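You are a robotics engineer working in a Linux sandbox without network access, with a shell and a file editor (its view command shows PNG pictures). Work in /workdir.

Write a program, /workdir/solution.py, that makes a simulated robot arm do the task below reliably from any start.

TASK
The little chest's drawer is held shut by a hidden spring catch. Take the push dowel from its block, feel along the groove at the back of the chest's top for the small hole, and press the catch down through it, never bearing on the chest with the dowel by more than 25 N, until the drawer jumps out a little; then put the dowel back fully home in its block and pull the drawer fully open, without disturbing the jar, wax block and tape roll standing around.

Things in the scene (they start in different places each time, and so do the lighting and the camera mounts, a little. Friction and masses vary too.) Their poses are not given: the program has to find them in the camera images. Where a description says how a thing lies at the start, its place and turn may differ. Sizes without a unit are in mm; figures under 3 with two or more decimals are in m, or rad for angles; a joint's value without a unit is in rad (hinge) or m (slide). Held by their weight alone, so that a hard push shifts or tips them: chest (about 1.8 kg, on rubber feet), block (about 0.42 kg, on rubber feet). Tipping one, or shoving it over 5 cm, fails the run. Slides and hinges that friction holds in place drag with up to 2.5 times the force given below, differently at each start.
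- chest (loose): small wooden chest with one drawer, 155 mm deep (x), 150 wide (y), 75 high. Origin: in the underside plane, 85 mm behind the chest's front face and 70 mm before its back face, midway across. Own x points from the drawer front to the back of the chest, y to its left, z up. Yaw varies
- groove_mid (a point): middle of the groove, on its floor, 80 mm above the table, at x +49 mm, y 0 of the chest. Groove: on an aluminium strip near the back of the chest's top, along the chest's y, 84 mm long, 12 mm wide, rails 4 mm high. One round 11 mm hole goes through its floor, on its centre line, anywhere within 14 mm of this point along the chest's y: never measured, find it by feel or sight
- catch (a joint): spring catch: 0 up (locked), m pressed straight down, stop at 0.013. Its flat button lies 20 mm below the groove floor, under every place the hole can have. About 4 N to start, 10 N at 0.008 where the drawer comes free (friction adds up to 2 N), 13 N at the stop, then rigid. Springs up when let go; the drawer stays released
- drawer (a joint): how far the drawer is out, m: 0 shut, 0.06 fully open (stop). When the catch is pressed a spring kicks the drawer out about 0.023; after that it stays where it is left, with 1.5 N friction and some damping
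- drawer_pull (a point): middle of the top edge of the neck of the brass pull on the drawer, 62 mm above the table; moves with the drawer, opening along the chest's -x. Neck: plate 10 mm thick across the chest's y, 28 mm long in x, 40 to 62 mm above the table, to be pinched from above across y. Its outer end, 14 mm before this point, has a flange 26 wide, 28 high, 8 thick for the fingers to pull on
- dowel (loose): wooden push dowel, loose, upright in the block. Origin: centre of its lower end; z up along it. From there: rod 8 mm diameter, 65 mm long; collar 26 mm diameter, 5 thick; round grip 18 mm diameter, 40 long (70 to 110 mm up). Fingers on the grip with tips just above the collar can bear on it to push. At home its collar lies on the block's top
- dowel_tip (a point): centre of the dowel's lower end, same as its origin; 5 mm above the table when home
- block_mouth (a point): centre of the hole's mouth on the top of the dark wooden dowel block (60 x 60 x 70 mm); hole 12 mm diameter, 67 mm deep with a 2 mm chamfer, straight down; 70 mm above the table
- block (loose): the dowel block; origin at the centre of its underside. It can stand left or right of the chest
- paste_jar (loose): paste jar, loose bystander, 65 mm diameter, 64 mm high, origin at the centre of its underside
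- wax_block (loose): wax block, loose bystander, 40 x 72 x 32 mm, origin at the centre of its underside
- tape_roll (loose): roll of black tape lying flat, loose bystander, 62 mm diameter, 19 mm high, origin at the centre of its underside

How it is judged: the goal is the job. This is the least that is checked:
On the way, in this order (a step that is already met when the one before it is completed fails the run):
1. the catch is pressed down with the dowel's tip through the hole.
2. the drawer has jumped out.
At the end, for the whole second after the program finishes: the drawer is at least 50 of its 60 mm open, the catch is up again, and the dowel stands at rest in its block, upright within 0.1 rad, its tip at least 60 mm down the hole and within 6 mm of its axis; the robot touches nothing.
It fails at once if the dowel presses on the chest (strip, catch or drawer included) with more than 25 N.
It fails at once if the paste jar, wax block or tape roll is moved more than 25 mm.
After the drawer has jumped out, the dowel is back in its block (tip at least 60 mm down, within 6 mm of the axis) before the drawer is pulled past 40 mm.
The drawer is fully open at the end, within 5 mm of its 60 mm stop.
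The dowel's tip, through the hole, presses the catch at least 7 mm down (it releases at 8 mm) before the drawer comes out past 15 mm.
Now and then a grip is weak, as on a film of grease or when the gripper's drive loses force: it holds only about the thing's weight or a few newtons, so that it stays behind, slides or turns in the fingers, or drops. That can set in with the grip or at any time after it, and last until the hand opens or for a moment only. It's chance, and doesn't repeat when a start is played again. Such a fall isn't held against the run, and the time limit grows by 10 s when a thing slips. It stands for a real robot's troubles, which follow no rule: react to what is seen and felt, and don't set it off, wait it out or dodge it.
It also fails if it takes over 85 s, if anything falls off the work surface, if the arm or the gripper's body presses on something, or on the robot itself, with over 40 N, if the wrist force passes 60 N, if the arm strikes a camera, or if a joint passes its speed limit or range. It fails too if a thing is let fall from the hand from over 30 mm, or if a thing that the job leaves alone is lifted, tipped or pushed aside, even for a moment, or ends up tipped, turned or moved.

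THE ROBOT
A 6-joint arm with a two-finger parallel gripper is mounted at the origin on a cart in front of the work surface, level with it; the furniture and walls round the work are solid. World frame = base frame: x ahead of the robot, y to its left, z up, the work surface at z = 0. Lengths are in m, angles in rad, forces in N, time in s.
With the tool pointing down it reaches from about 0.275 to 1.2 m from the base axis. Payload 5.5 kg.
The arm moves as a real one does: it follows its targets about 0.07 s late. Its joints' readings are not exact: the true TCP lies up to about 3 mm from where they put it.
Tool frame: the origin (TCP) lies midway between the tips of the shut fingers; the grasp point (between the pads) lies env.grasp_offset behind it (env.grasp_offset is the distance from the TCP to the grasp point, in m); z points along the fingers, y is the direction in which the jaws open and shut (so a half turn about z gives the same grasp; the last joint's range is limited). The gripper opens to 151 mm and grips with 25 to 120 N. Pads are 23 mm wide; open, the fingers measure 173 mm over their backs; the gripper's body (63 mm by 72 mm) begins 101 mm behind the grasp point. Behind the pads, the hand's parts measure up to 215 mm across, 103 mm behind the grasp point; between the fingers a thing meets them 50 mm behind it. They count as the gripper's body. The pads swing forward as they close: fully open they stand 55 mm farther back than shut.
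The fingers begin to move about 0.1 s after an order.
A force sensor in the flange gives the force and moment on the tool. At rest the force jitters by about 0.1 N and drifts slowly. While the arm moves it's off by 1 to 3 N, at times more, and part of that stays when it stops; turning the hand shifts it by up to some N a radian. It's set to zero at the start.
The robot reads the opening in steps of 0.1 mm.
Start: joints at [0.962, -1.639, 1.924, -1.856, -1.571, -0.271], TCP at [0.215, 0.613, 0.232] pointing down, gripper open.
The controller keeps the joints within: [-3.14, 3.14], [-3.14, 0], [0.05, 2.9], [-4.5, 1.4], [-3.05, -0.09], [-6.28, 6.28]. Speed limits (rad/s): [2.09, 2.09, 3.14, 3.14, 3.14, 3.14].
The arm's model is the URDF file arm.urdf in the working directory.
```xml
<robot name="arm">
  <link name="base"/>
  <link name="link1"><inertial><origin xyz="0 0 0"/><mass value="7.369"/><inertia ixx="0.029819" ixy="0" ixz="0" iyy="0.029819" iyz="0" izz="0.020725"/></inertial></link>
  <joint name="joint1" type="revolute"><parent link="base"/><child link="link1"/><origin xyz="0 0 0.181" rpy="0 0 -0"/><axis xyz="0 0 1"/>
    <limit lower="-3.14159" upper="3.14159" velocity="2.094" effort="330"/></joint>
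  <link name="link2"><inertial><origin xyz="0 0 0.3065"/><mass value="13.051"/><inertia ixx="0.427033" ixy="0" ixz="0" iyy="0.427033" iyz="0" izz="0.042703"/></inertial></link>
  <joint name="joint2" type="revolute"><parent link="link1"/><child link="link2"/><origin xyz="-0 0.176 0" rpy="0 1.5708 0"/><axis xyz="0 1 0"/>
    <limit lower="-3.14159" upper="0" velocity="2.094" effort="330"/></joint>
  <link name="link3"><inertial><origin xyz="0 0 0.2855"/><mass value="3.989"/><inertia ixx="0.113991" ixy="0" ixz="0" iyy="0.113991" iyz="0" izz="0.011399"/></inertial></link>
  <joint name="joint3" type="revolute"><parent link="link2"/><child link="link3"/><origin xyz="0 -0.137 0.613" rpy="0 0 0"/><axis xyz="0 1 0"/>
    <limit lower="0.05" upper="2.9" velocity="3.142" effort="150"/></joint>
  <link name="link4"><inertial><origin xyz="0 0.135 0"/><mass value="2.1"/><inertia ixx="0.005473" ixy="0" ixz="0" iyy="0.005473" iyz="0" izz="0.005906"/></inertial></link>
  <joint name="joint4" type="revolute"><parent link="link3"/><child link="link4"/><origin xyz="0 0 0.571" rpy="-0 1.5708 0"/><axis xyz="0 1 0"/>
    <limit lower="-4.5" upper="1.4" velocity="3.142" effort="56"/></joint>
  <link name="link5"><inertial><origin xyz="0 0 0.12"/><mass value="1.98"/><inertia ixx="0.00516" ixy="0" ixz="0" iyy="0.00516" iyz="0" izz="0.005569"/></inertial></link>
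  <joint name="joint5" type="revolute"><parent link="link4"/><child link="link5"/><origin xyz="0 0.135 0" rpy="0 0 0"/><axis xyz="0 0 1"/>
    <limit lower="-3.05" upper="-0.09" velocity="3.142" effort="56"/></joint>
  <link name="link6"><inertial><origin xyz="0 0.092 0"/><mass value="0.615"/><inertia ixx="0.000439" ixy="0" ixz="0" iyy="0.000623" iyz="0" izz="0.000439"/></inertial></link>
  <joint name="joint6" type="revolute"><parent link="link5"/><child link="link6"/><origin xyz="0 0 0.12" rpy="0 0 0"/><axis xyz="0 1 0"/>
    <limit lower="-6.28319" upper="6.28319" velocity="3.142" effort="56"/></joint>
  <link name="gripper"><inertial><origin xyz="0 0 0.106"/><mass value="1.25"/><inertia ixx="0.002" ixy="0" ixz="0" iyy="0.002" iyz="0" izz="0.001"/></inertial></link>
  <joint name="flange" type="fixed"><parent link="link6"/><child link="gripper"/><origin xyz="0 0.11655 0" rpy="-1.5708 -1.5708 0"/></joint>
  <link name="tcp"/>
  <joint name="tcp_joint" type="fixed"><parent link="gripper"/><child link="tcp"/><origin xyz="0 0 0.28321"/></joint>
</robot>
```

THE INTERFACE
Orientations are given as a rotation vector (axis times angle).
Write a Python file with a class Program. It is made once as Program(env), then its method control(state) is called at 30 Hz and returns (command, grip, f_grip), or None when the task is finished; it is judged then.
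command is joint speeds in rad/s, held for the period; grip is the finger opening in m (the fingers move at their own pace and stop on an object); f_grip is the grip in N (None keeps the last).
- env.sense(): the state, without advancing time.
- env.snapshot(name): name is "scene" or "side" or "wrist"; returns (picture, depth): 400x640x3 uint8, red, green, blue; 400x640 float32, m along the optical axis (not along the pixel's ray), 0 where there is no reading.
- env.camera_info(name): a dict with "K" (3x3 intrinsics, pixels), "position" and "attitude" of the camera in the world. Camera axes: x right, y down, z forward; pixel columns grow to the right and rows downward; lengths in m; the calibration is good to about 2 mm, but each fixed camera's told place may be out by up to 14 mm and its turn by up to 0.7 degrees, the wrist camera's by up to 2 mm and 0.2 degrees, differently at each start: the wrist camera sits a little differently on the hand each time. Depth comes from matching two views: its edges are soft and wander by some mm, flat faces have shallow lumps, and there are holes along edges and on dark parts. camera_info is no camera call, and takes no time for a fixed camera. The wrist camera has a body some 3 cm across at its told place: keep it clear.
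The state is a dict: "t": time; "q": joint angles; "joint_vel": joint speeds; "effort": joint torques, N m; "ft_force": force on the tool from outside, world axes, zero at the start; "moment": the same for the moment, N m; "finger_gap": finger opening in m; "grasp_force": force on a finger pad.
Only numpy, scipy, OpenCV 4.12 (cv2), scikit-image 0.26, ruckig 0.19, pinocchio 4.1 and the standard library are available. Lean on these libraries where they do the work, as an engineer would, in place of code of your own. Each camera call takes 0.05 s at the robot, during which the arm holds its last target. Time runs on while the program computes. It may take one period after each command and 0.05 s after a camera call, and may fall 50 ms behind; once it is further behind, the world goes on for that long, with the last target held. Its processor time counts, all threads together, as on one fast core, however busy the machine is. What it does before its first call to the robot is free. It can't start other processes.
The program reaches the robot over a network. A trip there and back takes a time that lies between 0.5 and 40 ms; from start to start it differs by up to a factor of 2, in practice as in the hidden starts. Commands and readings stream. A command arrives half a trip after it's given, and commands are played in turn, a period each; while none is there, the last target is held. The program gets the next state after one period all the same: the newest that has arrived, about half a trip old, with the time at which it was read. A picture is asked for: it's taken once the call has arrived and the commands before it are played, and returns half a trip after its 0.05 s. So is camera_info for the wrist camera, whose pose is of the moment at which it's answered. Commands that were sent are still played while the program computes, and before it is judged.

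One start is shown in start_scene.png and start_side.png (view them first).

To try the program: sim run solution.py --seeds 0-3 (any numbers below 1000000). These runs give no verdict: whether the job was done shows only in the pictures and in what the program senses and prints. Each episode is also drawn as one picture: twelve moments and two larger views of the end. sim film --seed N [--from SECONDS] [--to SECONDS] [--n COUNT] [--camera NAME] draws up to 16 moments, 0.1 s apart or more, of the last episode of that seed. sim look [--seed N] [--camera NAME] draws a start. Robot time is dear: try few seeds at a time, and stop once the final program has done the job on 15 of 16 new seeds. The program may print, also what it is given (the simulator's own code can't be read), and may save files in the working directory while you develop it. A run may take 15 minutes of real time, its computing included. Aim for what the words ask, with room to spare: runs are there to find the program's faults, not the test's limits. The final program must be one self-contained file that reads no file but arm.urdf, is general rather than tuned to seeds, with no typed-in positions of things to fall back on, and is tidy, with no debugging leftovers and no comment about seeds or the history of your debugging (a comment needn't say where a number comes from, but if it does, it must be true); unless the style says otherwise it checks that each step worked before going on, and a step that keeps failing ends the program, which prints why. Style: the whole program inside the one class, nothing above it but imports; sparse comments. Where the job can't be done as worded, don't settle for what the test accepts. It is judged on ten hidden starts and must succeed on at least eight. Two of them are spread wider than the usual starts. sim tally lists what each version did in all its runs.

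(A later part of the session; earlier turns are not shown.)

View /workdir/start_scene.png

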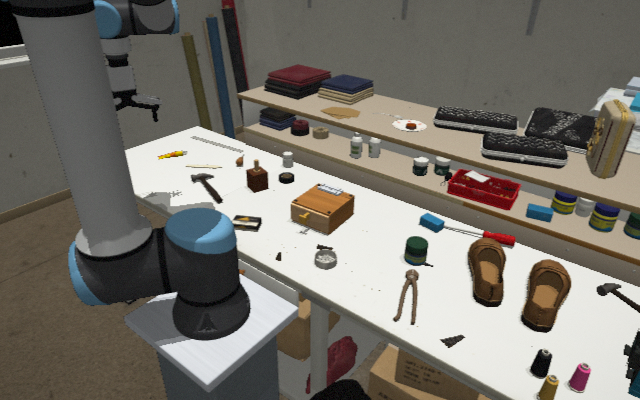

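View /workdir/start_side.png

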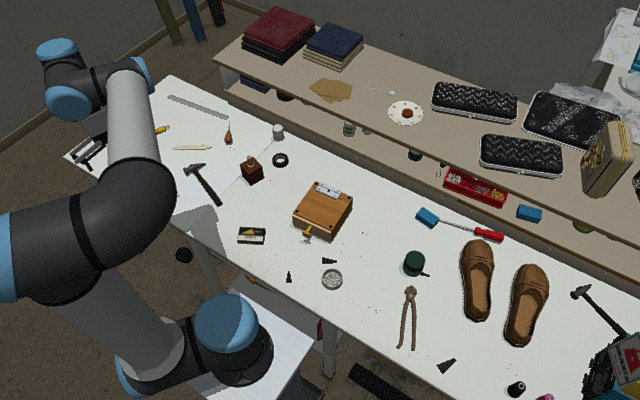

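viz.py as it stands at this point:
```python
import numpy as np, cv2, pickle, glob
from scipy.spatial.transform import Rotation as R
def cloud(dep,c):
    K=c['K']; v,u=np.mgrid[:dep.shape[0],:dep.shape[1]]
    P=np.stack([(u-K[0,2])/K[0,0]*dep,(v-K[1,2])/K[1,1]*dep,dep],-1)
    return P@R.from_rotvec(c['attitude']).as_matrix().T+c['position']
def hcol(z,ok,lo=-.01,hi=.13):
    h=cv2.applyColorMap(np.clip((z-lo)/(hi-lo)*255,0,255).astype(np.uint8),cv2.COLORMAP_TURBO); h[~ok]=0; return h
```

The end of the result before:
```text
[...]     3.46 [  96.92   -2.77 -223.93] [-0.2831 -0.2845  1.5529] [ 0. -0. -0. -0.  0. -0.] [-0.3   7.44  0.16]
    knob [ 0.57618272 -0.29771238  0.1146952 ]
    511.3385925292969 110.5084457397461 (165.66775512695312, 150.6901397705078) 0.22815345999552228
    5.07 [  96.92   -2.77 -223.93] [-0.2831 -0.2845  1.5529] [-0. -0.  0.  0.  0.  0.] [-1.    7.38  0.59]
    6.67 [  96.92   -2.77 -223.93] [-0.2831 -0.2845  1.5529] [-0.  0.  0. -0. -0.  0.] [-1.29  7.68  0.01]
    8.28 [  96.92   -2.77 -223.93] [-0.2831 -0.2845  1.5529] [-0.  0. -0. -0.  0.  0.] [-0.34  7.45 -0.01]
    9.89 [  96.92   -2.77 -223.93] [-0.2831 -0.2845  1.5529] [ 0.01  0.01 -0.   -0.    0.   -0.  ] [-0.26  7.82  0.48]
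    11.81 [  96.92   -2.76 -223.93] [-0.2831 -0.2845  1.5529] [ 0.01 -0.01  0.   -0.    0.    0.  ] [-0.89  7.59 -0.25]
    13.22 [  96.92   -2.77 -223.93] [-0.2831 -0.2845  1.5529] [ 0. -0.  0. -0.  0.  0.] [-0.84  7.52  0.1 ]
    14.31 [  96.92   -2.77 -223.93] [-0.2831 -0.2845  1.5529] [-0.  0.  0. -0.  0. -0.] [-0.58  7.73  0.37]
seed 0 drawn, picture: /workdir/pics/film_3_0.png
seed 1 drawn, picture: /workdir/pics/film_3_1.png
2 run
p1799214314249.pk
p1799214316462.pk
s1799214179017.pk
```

```bash
cd /workdir; python -c "
from viz import *
for j,f in enumerate(sorted(glob.glob('data/p*.pk'))):
    sh,log=pickle.load(open(f,'rb'))
    I=[s[1][...,::-1] for s in sh[2:]]
    cv2.imwrite(f'm{j}.png',np.vstack([np.hstack(I[i:i+2]) for i in (0,2,4,6)]))
    I=[hcol(cloud(s[2],s[3])[...,2],s[2]>0) for s in sh[2:]]
    cv2.imwrite(f'd{j}.png',np.vstack([np.hstack(I[i:i+2]) for i in (0,2,4,6)]))
    print([s[4]['finger_gap'] for s in sh], sh[3][3]['K'])
"
```

View /workdir/m0.png

View /workdir/d0.png

View /workdir/m1.png

```text
[0.15079199999999998, 0.15079199999999998, 0.039964, 0.039964, 0.039964, 0.039964, 0.039964, 0.039964, 0.039964, 0.0] [[292.27452895   0.         317.1030754 ]
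 [  0.         292.27452895 194.95572669]
 [  0.           0.           1.        ]]
[0.15079199999999998, 0.15079199999999998, 0.039964, 0.039964, 0.039964, 0.039964, 0.039964, 0.039964, 0.039964, -0.0] [[292.27452895   0.         317.1030754 ]
 [  0.         292.27452895 194.95572669]
 [  0.           0.           1.        ]]
```

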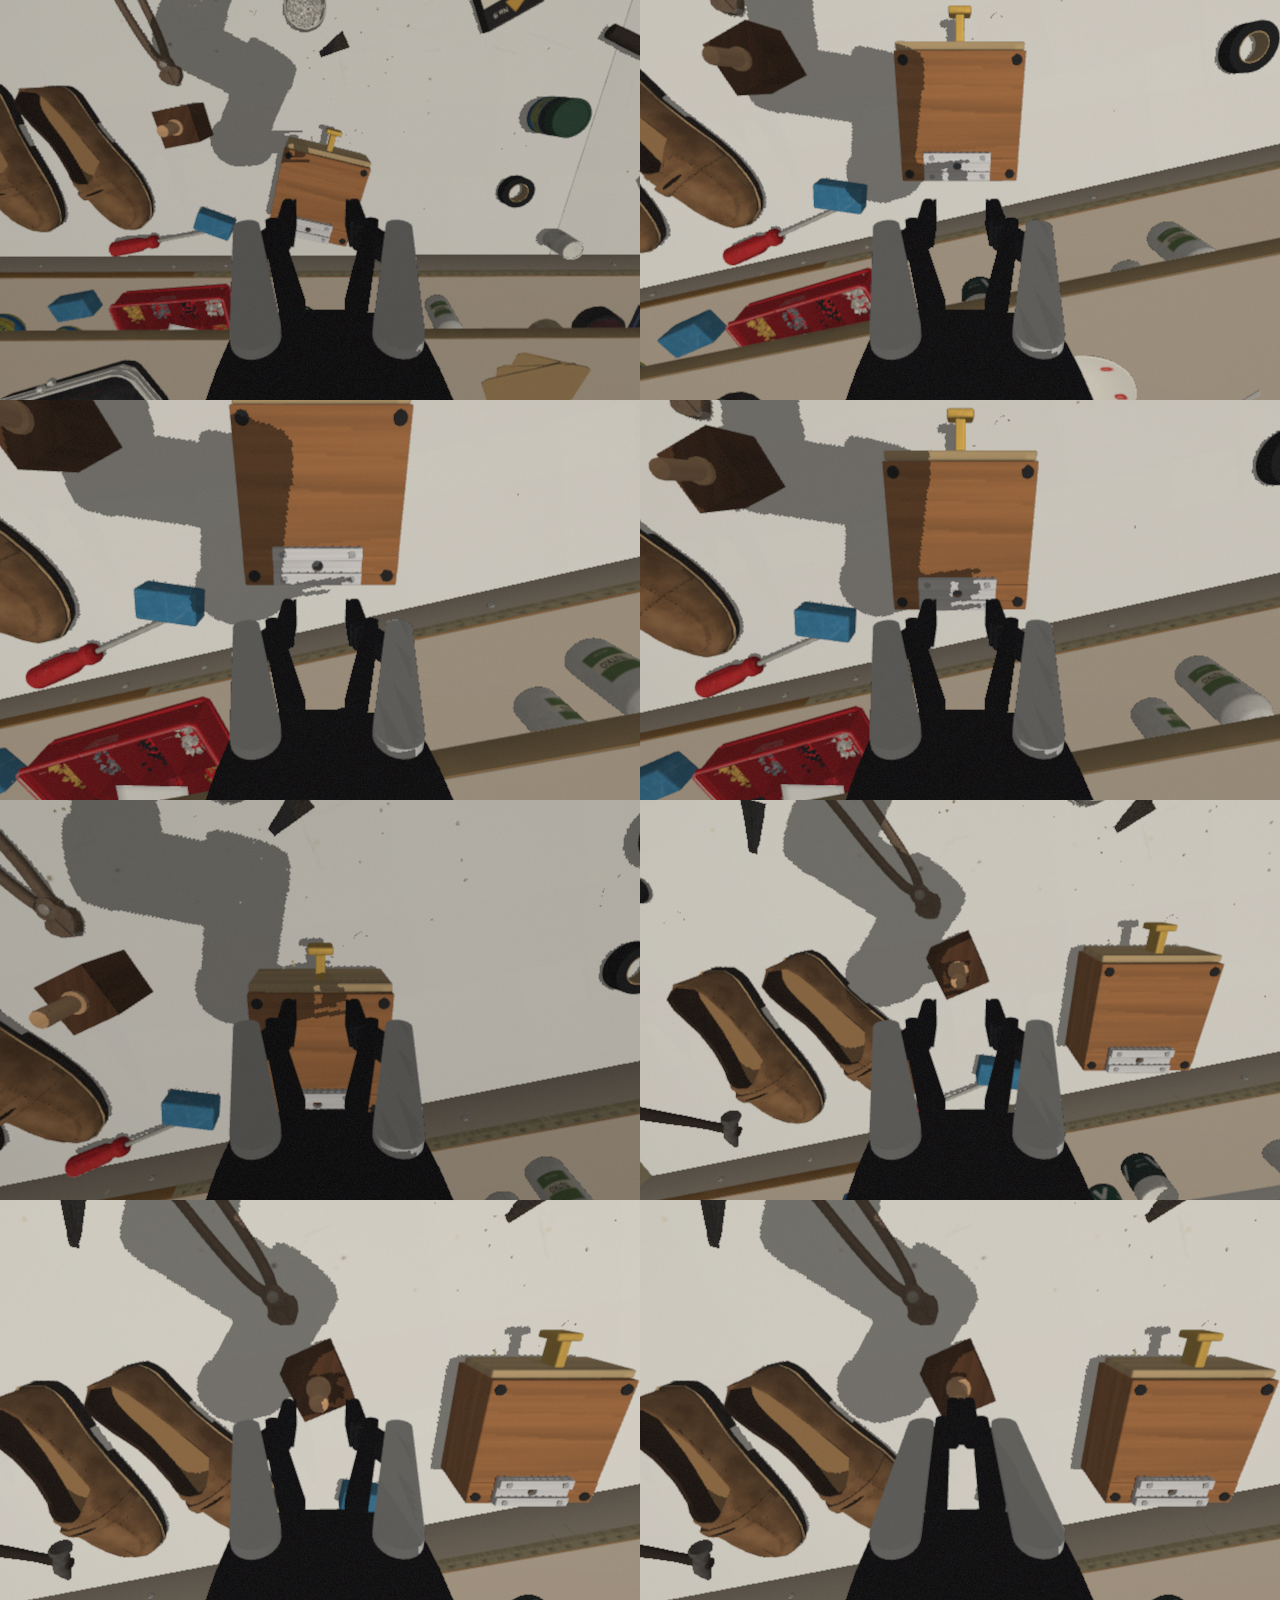

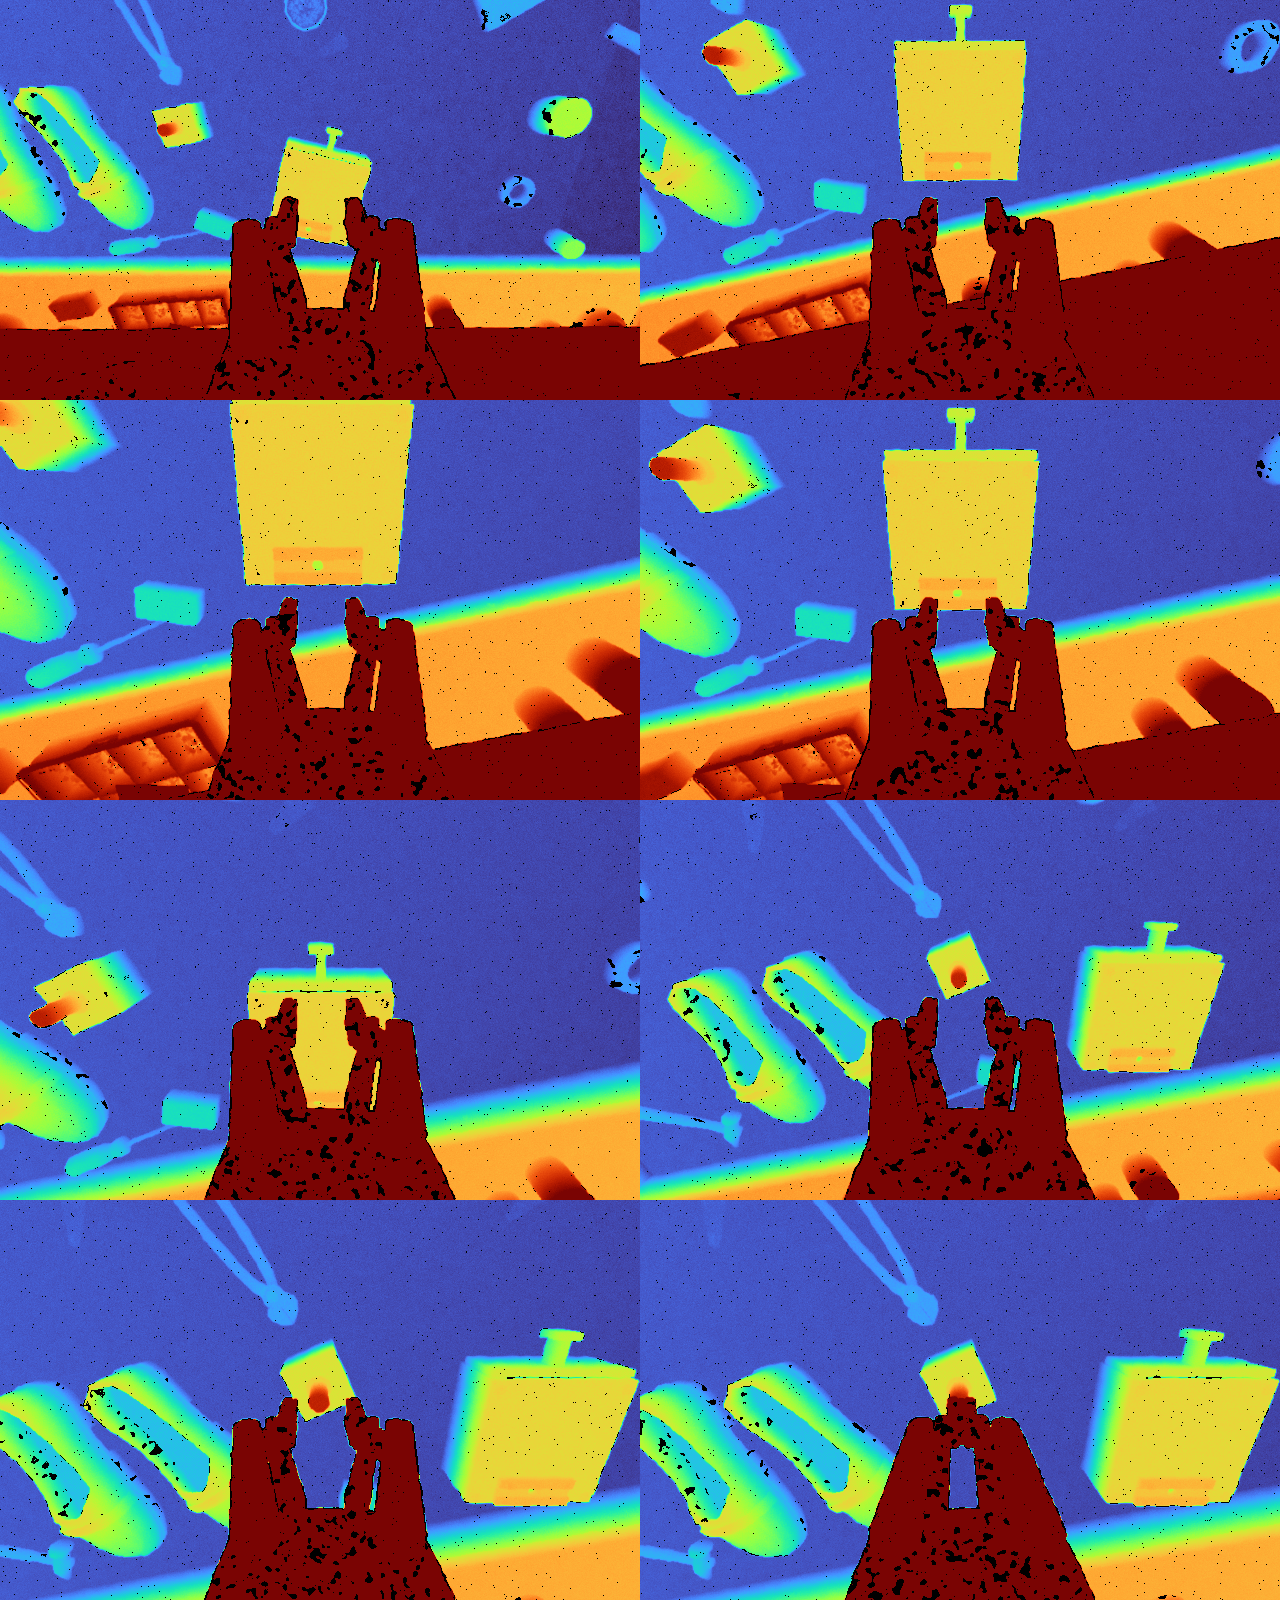

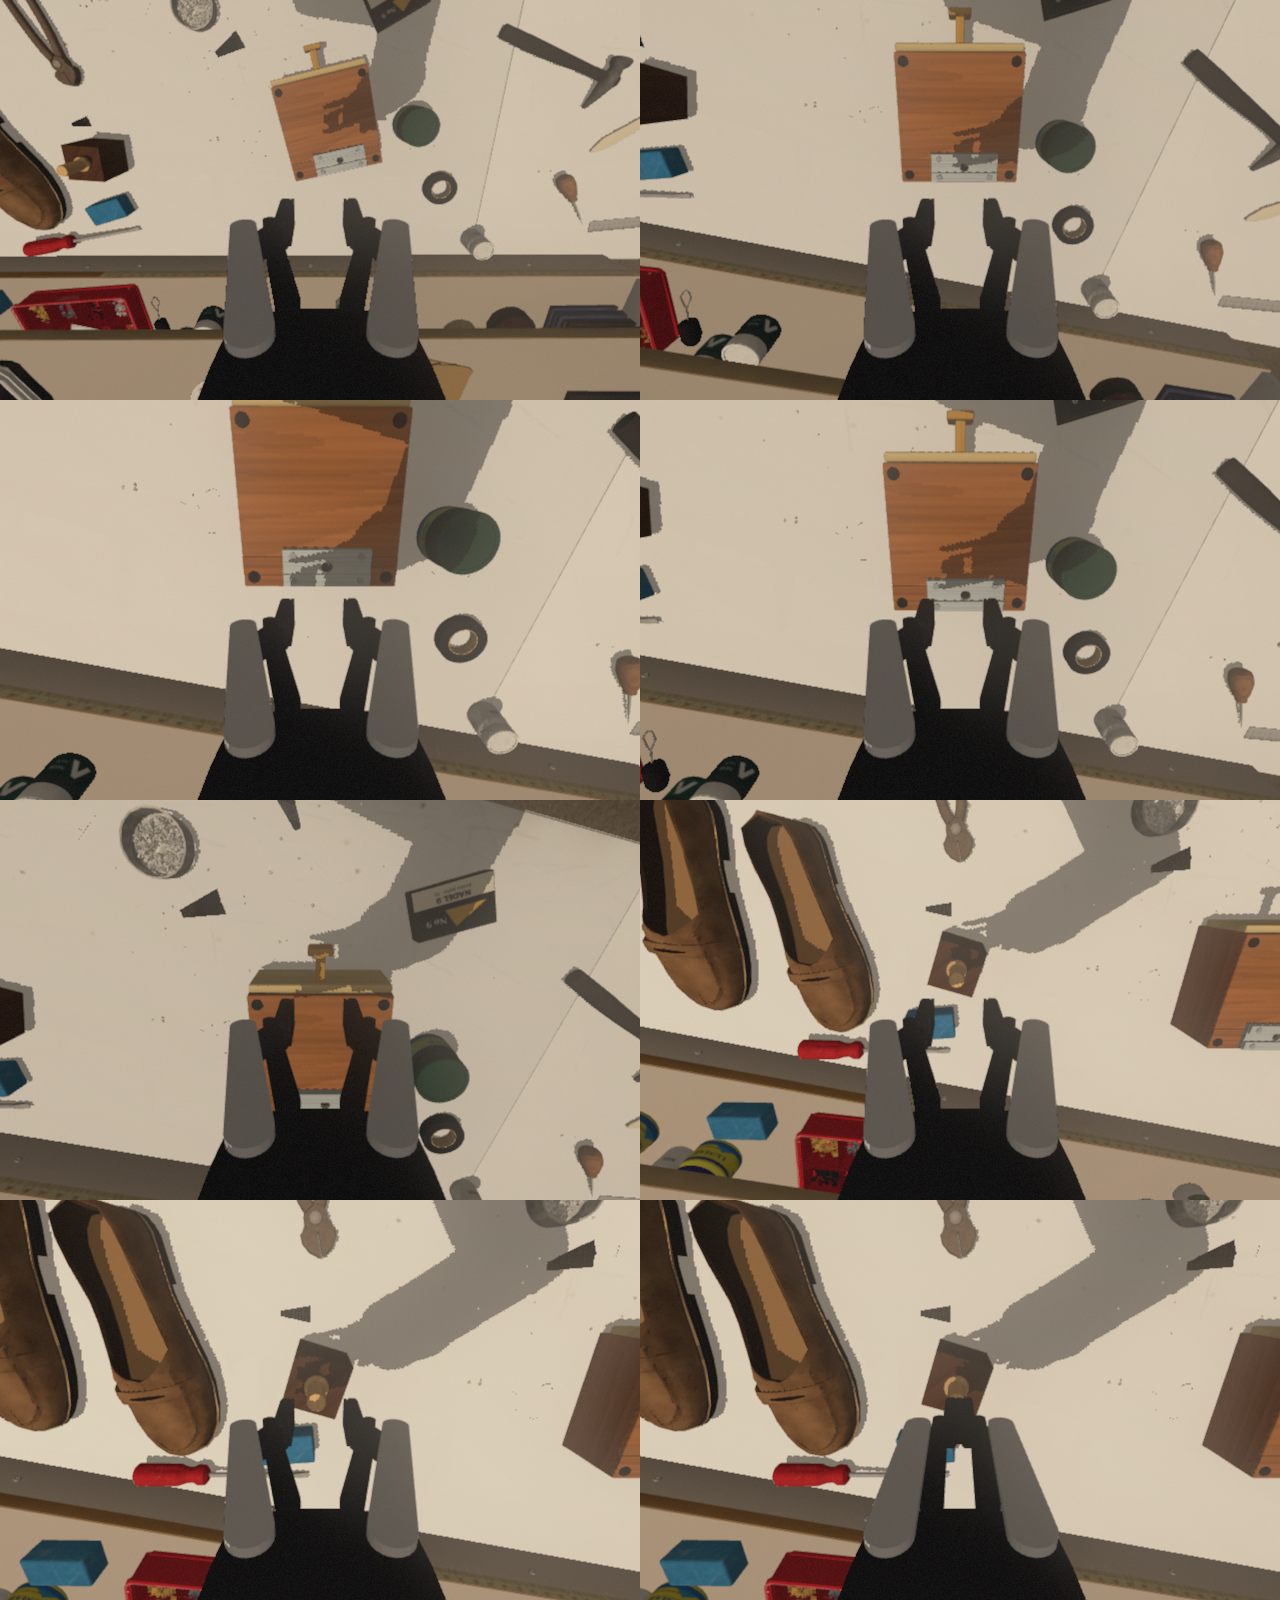

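```bash
cd /workdir; python -c "
from viz import *
rows=[]
for j,f in enumerate(sorted(glob.glob('data/p*.pk'))):
    sh,log=pickle.load(open(f,'rb'))
    a=[];b=[]
    for k,(y,x),lo,hi in ((4,(135,280),.06,.095),(6,(125,280),.03,.08),(8,(150,280),.06,.125),(9,(170,280),.11,.18)):
        s=sh[k+0]; P=cloud(s[2],s[3]); z=lambda I:cv2.resize(I[y:y+70,x:x+80],None,fx=5,fy=5,interpolation=cv2.INTER_NEAREST)
        a.append(z(s[1][...,::-1])); b.append(z(hcol(P[...,2],s[2]>0,lo,hi)))
    rows+= [np.hstack(a),np.hstack(b)]
    for s in sh[2:]:
        P=cloud(s[2],s[3]); m=(s[2]>0)&(abs(P[...,2])<.012)&(P[...,0]<.77); p=P[m]; 
        for i in range(4):
            A=np.c_[p[:,:2]-s[3]['position'][:2],np.ones(len(p))]; c=np.linalg.lstsq(A,p[:,2],rcond=None)[0]; r=p[:,2]-A@c; p=p[abs(r)<2.5*r.std()]
        m=(s[2]>0)&(abs(P[...,2]-.075)<.004)&(P[...,0]<.77); p=P[m]
        print((c*1e3).round(2),(r.std()*1e3).round(2), 'top',np.median(p[:,2]).round(4))
cv2.imwrite('m.png',np.vstack(rows))
"
```

View /workdir/m.png

```text
[-1.93 -6.09  1.53] 1.01 top 0.0762
[-2.04 -5.62  2.38] 0.84 top 0.0774
[-1.87 -5.71  2.63] 0.74 top 0.0778
[-2.04 -5.66  2.4 ] 0.77 top 0.0775
[-2.31 -5.52  1.84] 0.74 top 0.0766
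[-2.92 -4.92  1.99] 0.81 top 0.0755
[-3.   -4.91  2.1 ] 0.75 top 0.0757
[-2.9  -4.9   2.09] 0.75 top 0.0757
[-0.72 -5.    1.13] 1.04 top 0.0765
[-0.66 -5.21  1.46] 0.9 top 0.077
[-1.14 -5.1   1.79] 0.79 top 0.0773
[-1.18 -5.09  1.54] 0.82 top 0.077
[-1.7  -4.87  1.1 ] 0.77 top 0.0762
[-1.4  -3.25  2.11] 0.81 top 0.0755
[-1.4  -3.22  2.19] 0.74 top 0.073
[-1.43 -3.23  2.19] 0.74 top 0.073
```

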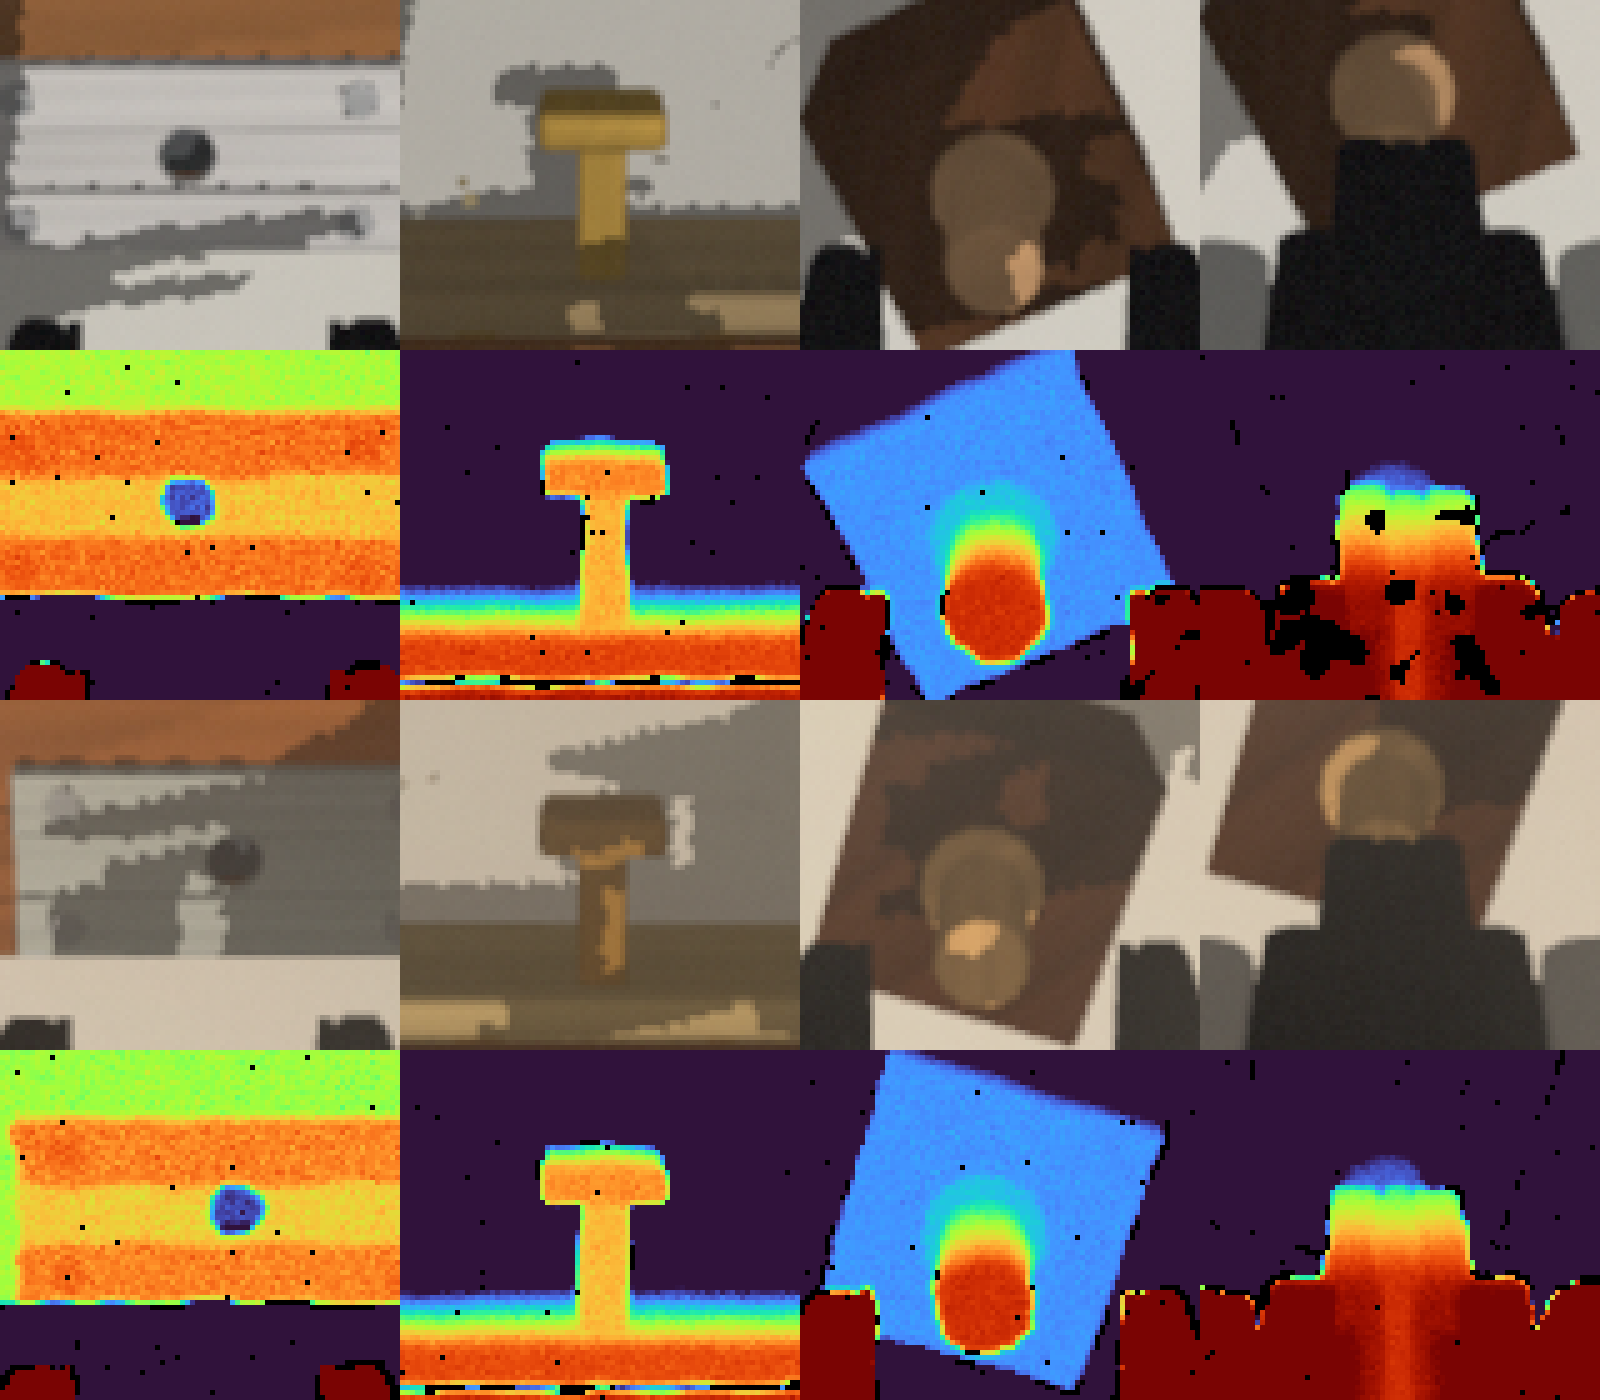

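```bash
cd /workdir; cat >> viz.py <<'E'
import pinocchio as pin
_m=pin.buildModelFromUrdf('arm.urdf'); _d=_m.createData()
def fk(q):
    pin.framesForwardKinematics(_m,_d,np.array(q)); return _d.oMf[_m.getFrameId('tcp')].copy()
def scat(p,a,b,ra,rb,n=500,col=None):
    I=np.full((n,n,3),255,np.uint8)
    for g in np.arange(-.3,.3,.01):
        x=int((g-ra[0])/(ra[1]-ra[0])*n); y=int((g-rb[0])/(rb[1]-rb[0])*n); c=(0,0,255) if abs(g)<1e-6 else (220,220,220)
        cv2.line(I,(x,0),(x,n),c); cv2.line(I,(0,y),(n,y),c)
    x=((p[:,a]-ra[0])/(ra[1]-ra[0])*n).astype(int); y=((p[:,b]-rb[0])/(rb[1]-rb[0])*n).astype(int)
    for i,(u,v) in enumerate(zip(x,y)):
        if 0<=u<n and 0<=v<n: cv2.circle(I,(int(u),int(v)),1,(0,0,0) if col is None else tuple(int(t) for t in col[i]),-1)
    return I
E
python -c "
from viz import *
rows=[]
for j,f in enumerate(sorted(glob.glob('data/p*.pk'))):
    sh,log=pickle.load(open(f,'rb'))
    r=[]
    for k in (2,9):
        s=sh[k]; T=fk(s[4]['q']); p=(cloud(s[2],s[3])[s[2]>0]-T.translation)@T.rotation
        p=p[(p[:,2]<.012)&(abs(p[:,0])<.04)&(abs(p[:,1])<.05)&(p[:,2]>-.08)]
        r+=[scat(p,1,2,(-.05,.05),(-.08,.02),400),scat(p,0,2,(-.05,.05),(-.08,.02),400)]
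    rows.append(np.hstack(r))
    for s in sh[2:]:
        T=fk(s[4]['q']); p=(cloud(s[2],s[3])[s[2]>0]-T.translation)@T.rotation
        p=p[(p[:,2]<-.008)&(p[:,2]>-.03)&(abs(p[:,0])<.03)&(abs(p[:,1])<.05)]
        o=[]
        for sg in (-1,1):
            a=p[p[:,1]*sg>0]; x=np.median(a[:,0]); a=a[abs(a[:,0]-x)<.002]; o+=[np.median(a[:,0]),np.median(a[:,1]),*np.percentile(a[:,1],[3,97])]
        print((np.array(o)*1e3).round(2))
cv2.imwrite('m.png',np.vstack(rows))
"
```

View /workdir/m.png

```text
[ 11.87 -25.33 -29.43 -20.16  11.53  24.85  20.51  29.6 ]
[ 11.89 -25.27 -29.38 -20.14  11.44  24.62  20.65  29.46]
[ 11.59 -24.39 -29.44 -20.31  11.6   24.51  20.44  29.52]
[ 11.7  -24.98 -29.53 -20.22  11.75  25.04  20.5   29.65]
[ 11.89 -24.86 -29.28 -20.3   11.34  25.34  20.56  30.22]
[ 11.74 -24.08 -28.93 -20.07   5.79  20.37  19.75  37.92]
[ 11.79 -24.4  -29.48 -20.23  11.44  24.05  20.3   29.44]
[11.37 -5.31 -9.84 -0.12 11.46  4.49  0.45  9.76]
[ 11.52 -26.01 -31.07 -21.96  11.71  22.59  18.67  27.27]
[ 11.69 -25.91 -30.89 -21.84  11.64  22.66  18.48  27.89]
[ 11.78 -25.91 -31.26 -21.89  11.8   22.76  18.83  27.65]
[ 11.76 -26.06 -31.23 -22.08  11.8   22.74  18.64  27.8 ]
[ 11.76 -26.01 -30.99 -21.98  11.9   22.96  18.89  28.02]
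[ 11.6  -26.25 -30.95 -22.26  11.72  22.58  18.4   27.58]
[ 11.55 -25.9  -31.09 -21.78  12.    22.62  18.37  27.5 ]
[ 11.56  -5.97 -11.37  -0.13  11.84   4.01   0.58   8.02]
```

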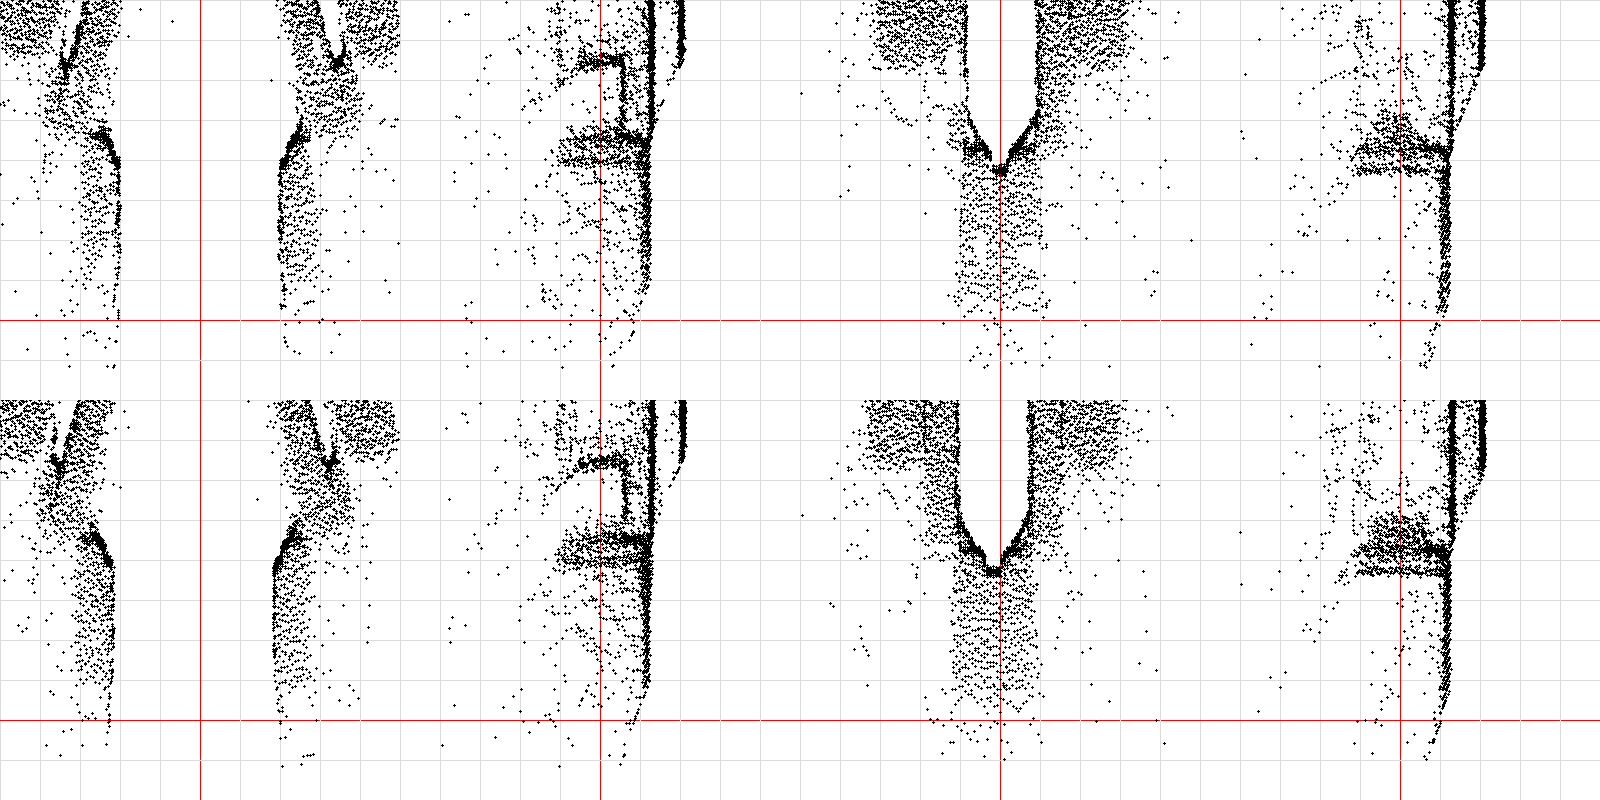

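```bash
cd /workdir; python -c "
from viz import *
f=sorted(glob.glob('data/p*.pk'))[0]
sh,log=pickle.load(open(f,'rb'))
a=-0.24066; c=np.array([.63995,-.08116,.0024]); Rz=R.from_rotvec([0,0,a]).as_matrix()
r=[];r2=[]
for k in (5,6):
    s=sh[k]; p=(cloud(s[2],s[3])[s[2]>0]-c)@Rz
    p=p[(abs(p[:,1])<.09)&(abs(p[:,0])<.14)&(p[:,2]>.005)&(p[:,2]<.1)]
    col=cv2.applyColorMap(np.clip((p[:,2]-.055)/.035*255,0,255).astype(np.uint8),cv2.COLORMAP_TURBO)[:,0]
    r+=[scat(p,0,1,(-.14,.1),(-.12,.12),780,col)]; r2+=[scat(p[abs(p[:,1])<.03],0,2,(-.14,.1),(.12,-.12),780)[:420]]
cv2.imwrite('m.png',np.vstack([np.hstack(r),np.hstack(r2)]))
for st,q in log[::6]: print(round(st['t'],2),st['ft_force'].round(1),end='; ')
"
```

View /workdir/m.png

```text
0.0 [0. 0. 0.]; 0.32 [-0.4 -0.   0.2]; 0.52 [-0.6  1.  -0.9]; 0.72 [-1.6  1.1 -0.9]; 0.92 [-1.9  0.8 -1.6]; 1.12 [-3.5  1.9 -0.4]; 1.32 [-5.2  0.9 -1.1]; 1.52 [-4.4  1.  -0.3]; 1.72 [-5.1  0.5 -0.6]; 1.92 [-5.4 -2.7  0.3]; 2.12 [-8.1 -4.5  0.9]; 2.32 [-7.8 -4.4  1.3]; 2.52 [-7.9 -6.9 -0.3]; 2.72 [-7.3 -5.9 -1.2]; 2.92 [-6.8 -6.9 -0.3]; 3.12 [-6.9 -7.  -0.7]; 3.32 [-7.2 -6.9 -0.6]; 3.65 [-7.3 -6.7 -0.4]; 3.85 [-8.7 -7.1  1.1]; 4.05 [-8.6 -6.5  0.7]; 4.25 [-7.6 -7.1  0.8]; 4.45 [-6.7 -5.5 -1.4]; 4.65 [-6.7 -5.8 -1.3]; 4.85 [-7.7 -5.9 -0.4]; 5.05 [-8.2 -5.6 -0.2]; 5.33 [-8.  -5.5 -0.3]; 5.53 [-7.9 -6.   1.1]; 5.72 [-6.9 -6.2  1.4]; 5.92 [-7.1 -5.7  0.8]; 6.12 [-7.7 -5.4 -0.6]; 6.33 [-7.9 -5.6 -0.1]; 6.53 [-7.7 -5.4  0.1]; 6.72 [-7.4 -5.4  0.3]; 7.01 [-7.5 -5.7  0. ]; 7.21 [-7.3 -5.2 -0.6]; 7.41 [-7.5 -5.4 -0.4]; 7.61 [-7.4 -5.3 -0.7]; 7.81 [-7.2 -5.2 -0.5]; 8.01 [-7.5 -5.7 -0.1]; 8.21 [-7.2 -5.5 -0.1]; 8.49 [-7.  -5.6 -0.4]; 8.69 [-6.8 -6.   0. ]; 8.89 [-7.  -6.3  0. ]; 9.09 [-8.  -6.1  0.4]; 9.29 [-7.1 -5.7 -0.9]; 9.49 [-8.3 -5.4 -0.5]; 9.69 [-7.5 -5.8 -0.1]; 9.89 [-7.7 -6.3 -0. ]; 10.17 [-7.7 -5.5 -0. ]; 10.37 [-7.6 -4.7 -0.8]; 10.57 [-7.2 -4.9 -0.3]; 10.77 [-8.4 -5.4  0.1]; 10.97 [-7.  -5.3 -0.5]; 11.17 [-9.  -5.8 -0.6]; 11.37 [-8.3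 -6.6  0.2]; 11.57 [-7.6 -5.2 -0.3]; 11.77 [-7.4 -5.1 -0.4]; 12.05 [-7.6 -5.  -0.4]; 12.25 [-7.7 -4.7  0.9]; 12.45 [-8.5 -5.3  0.8]; 12.65 [-7.5 -5.2  0. ]; 12.85 [-7.9 -5.6 -0.3]; 13.05 [-7.4 -5.9  0.3]; 13.25 [-7.5 -5.9  0.4]; 13.53 [-7.3 -6.   0.3]; 13.72 [-7.8 -6.   0.3]; 13.93 [-7.4 -5.9  0.5]; 14.12 [-7.6 -5.8  0.3]; 14.32 [-7.3 -5.7  0.3];
```

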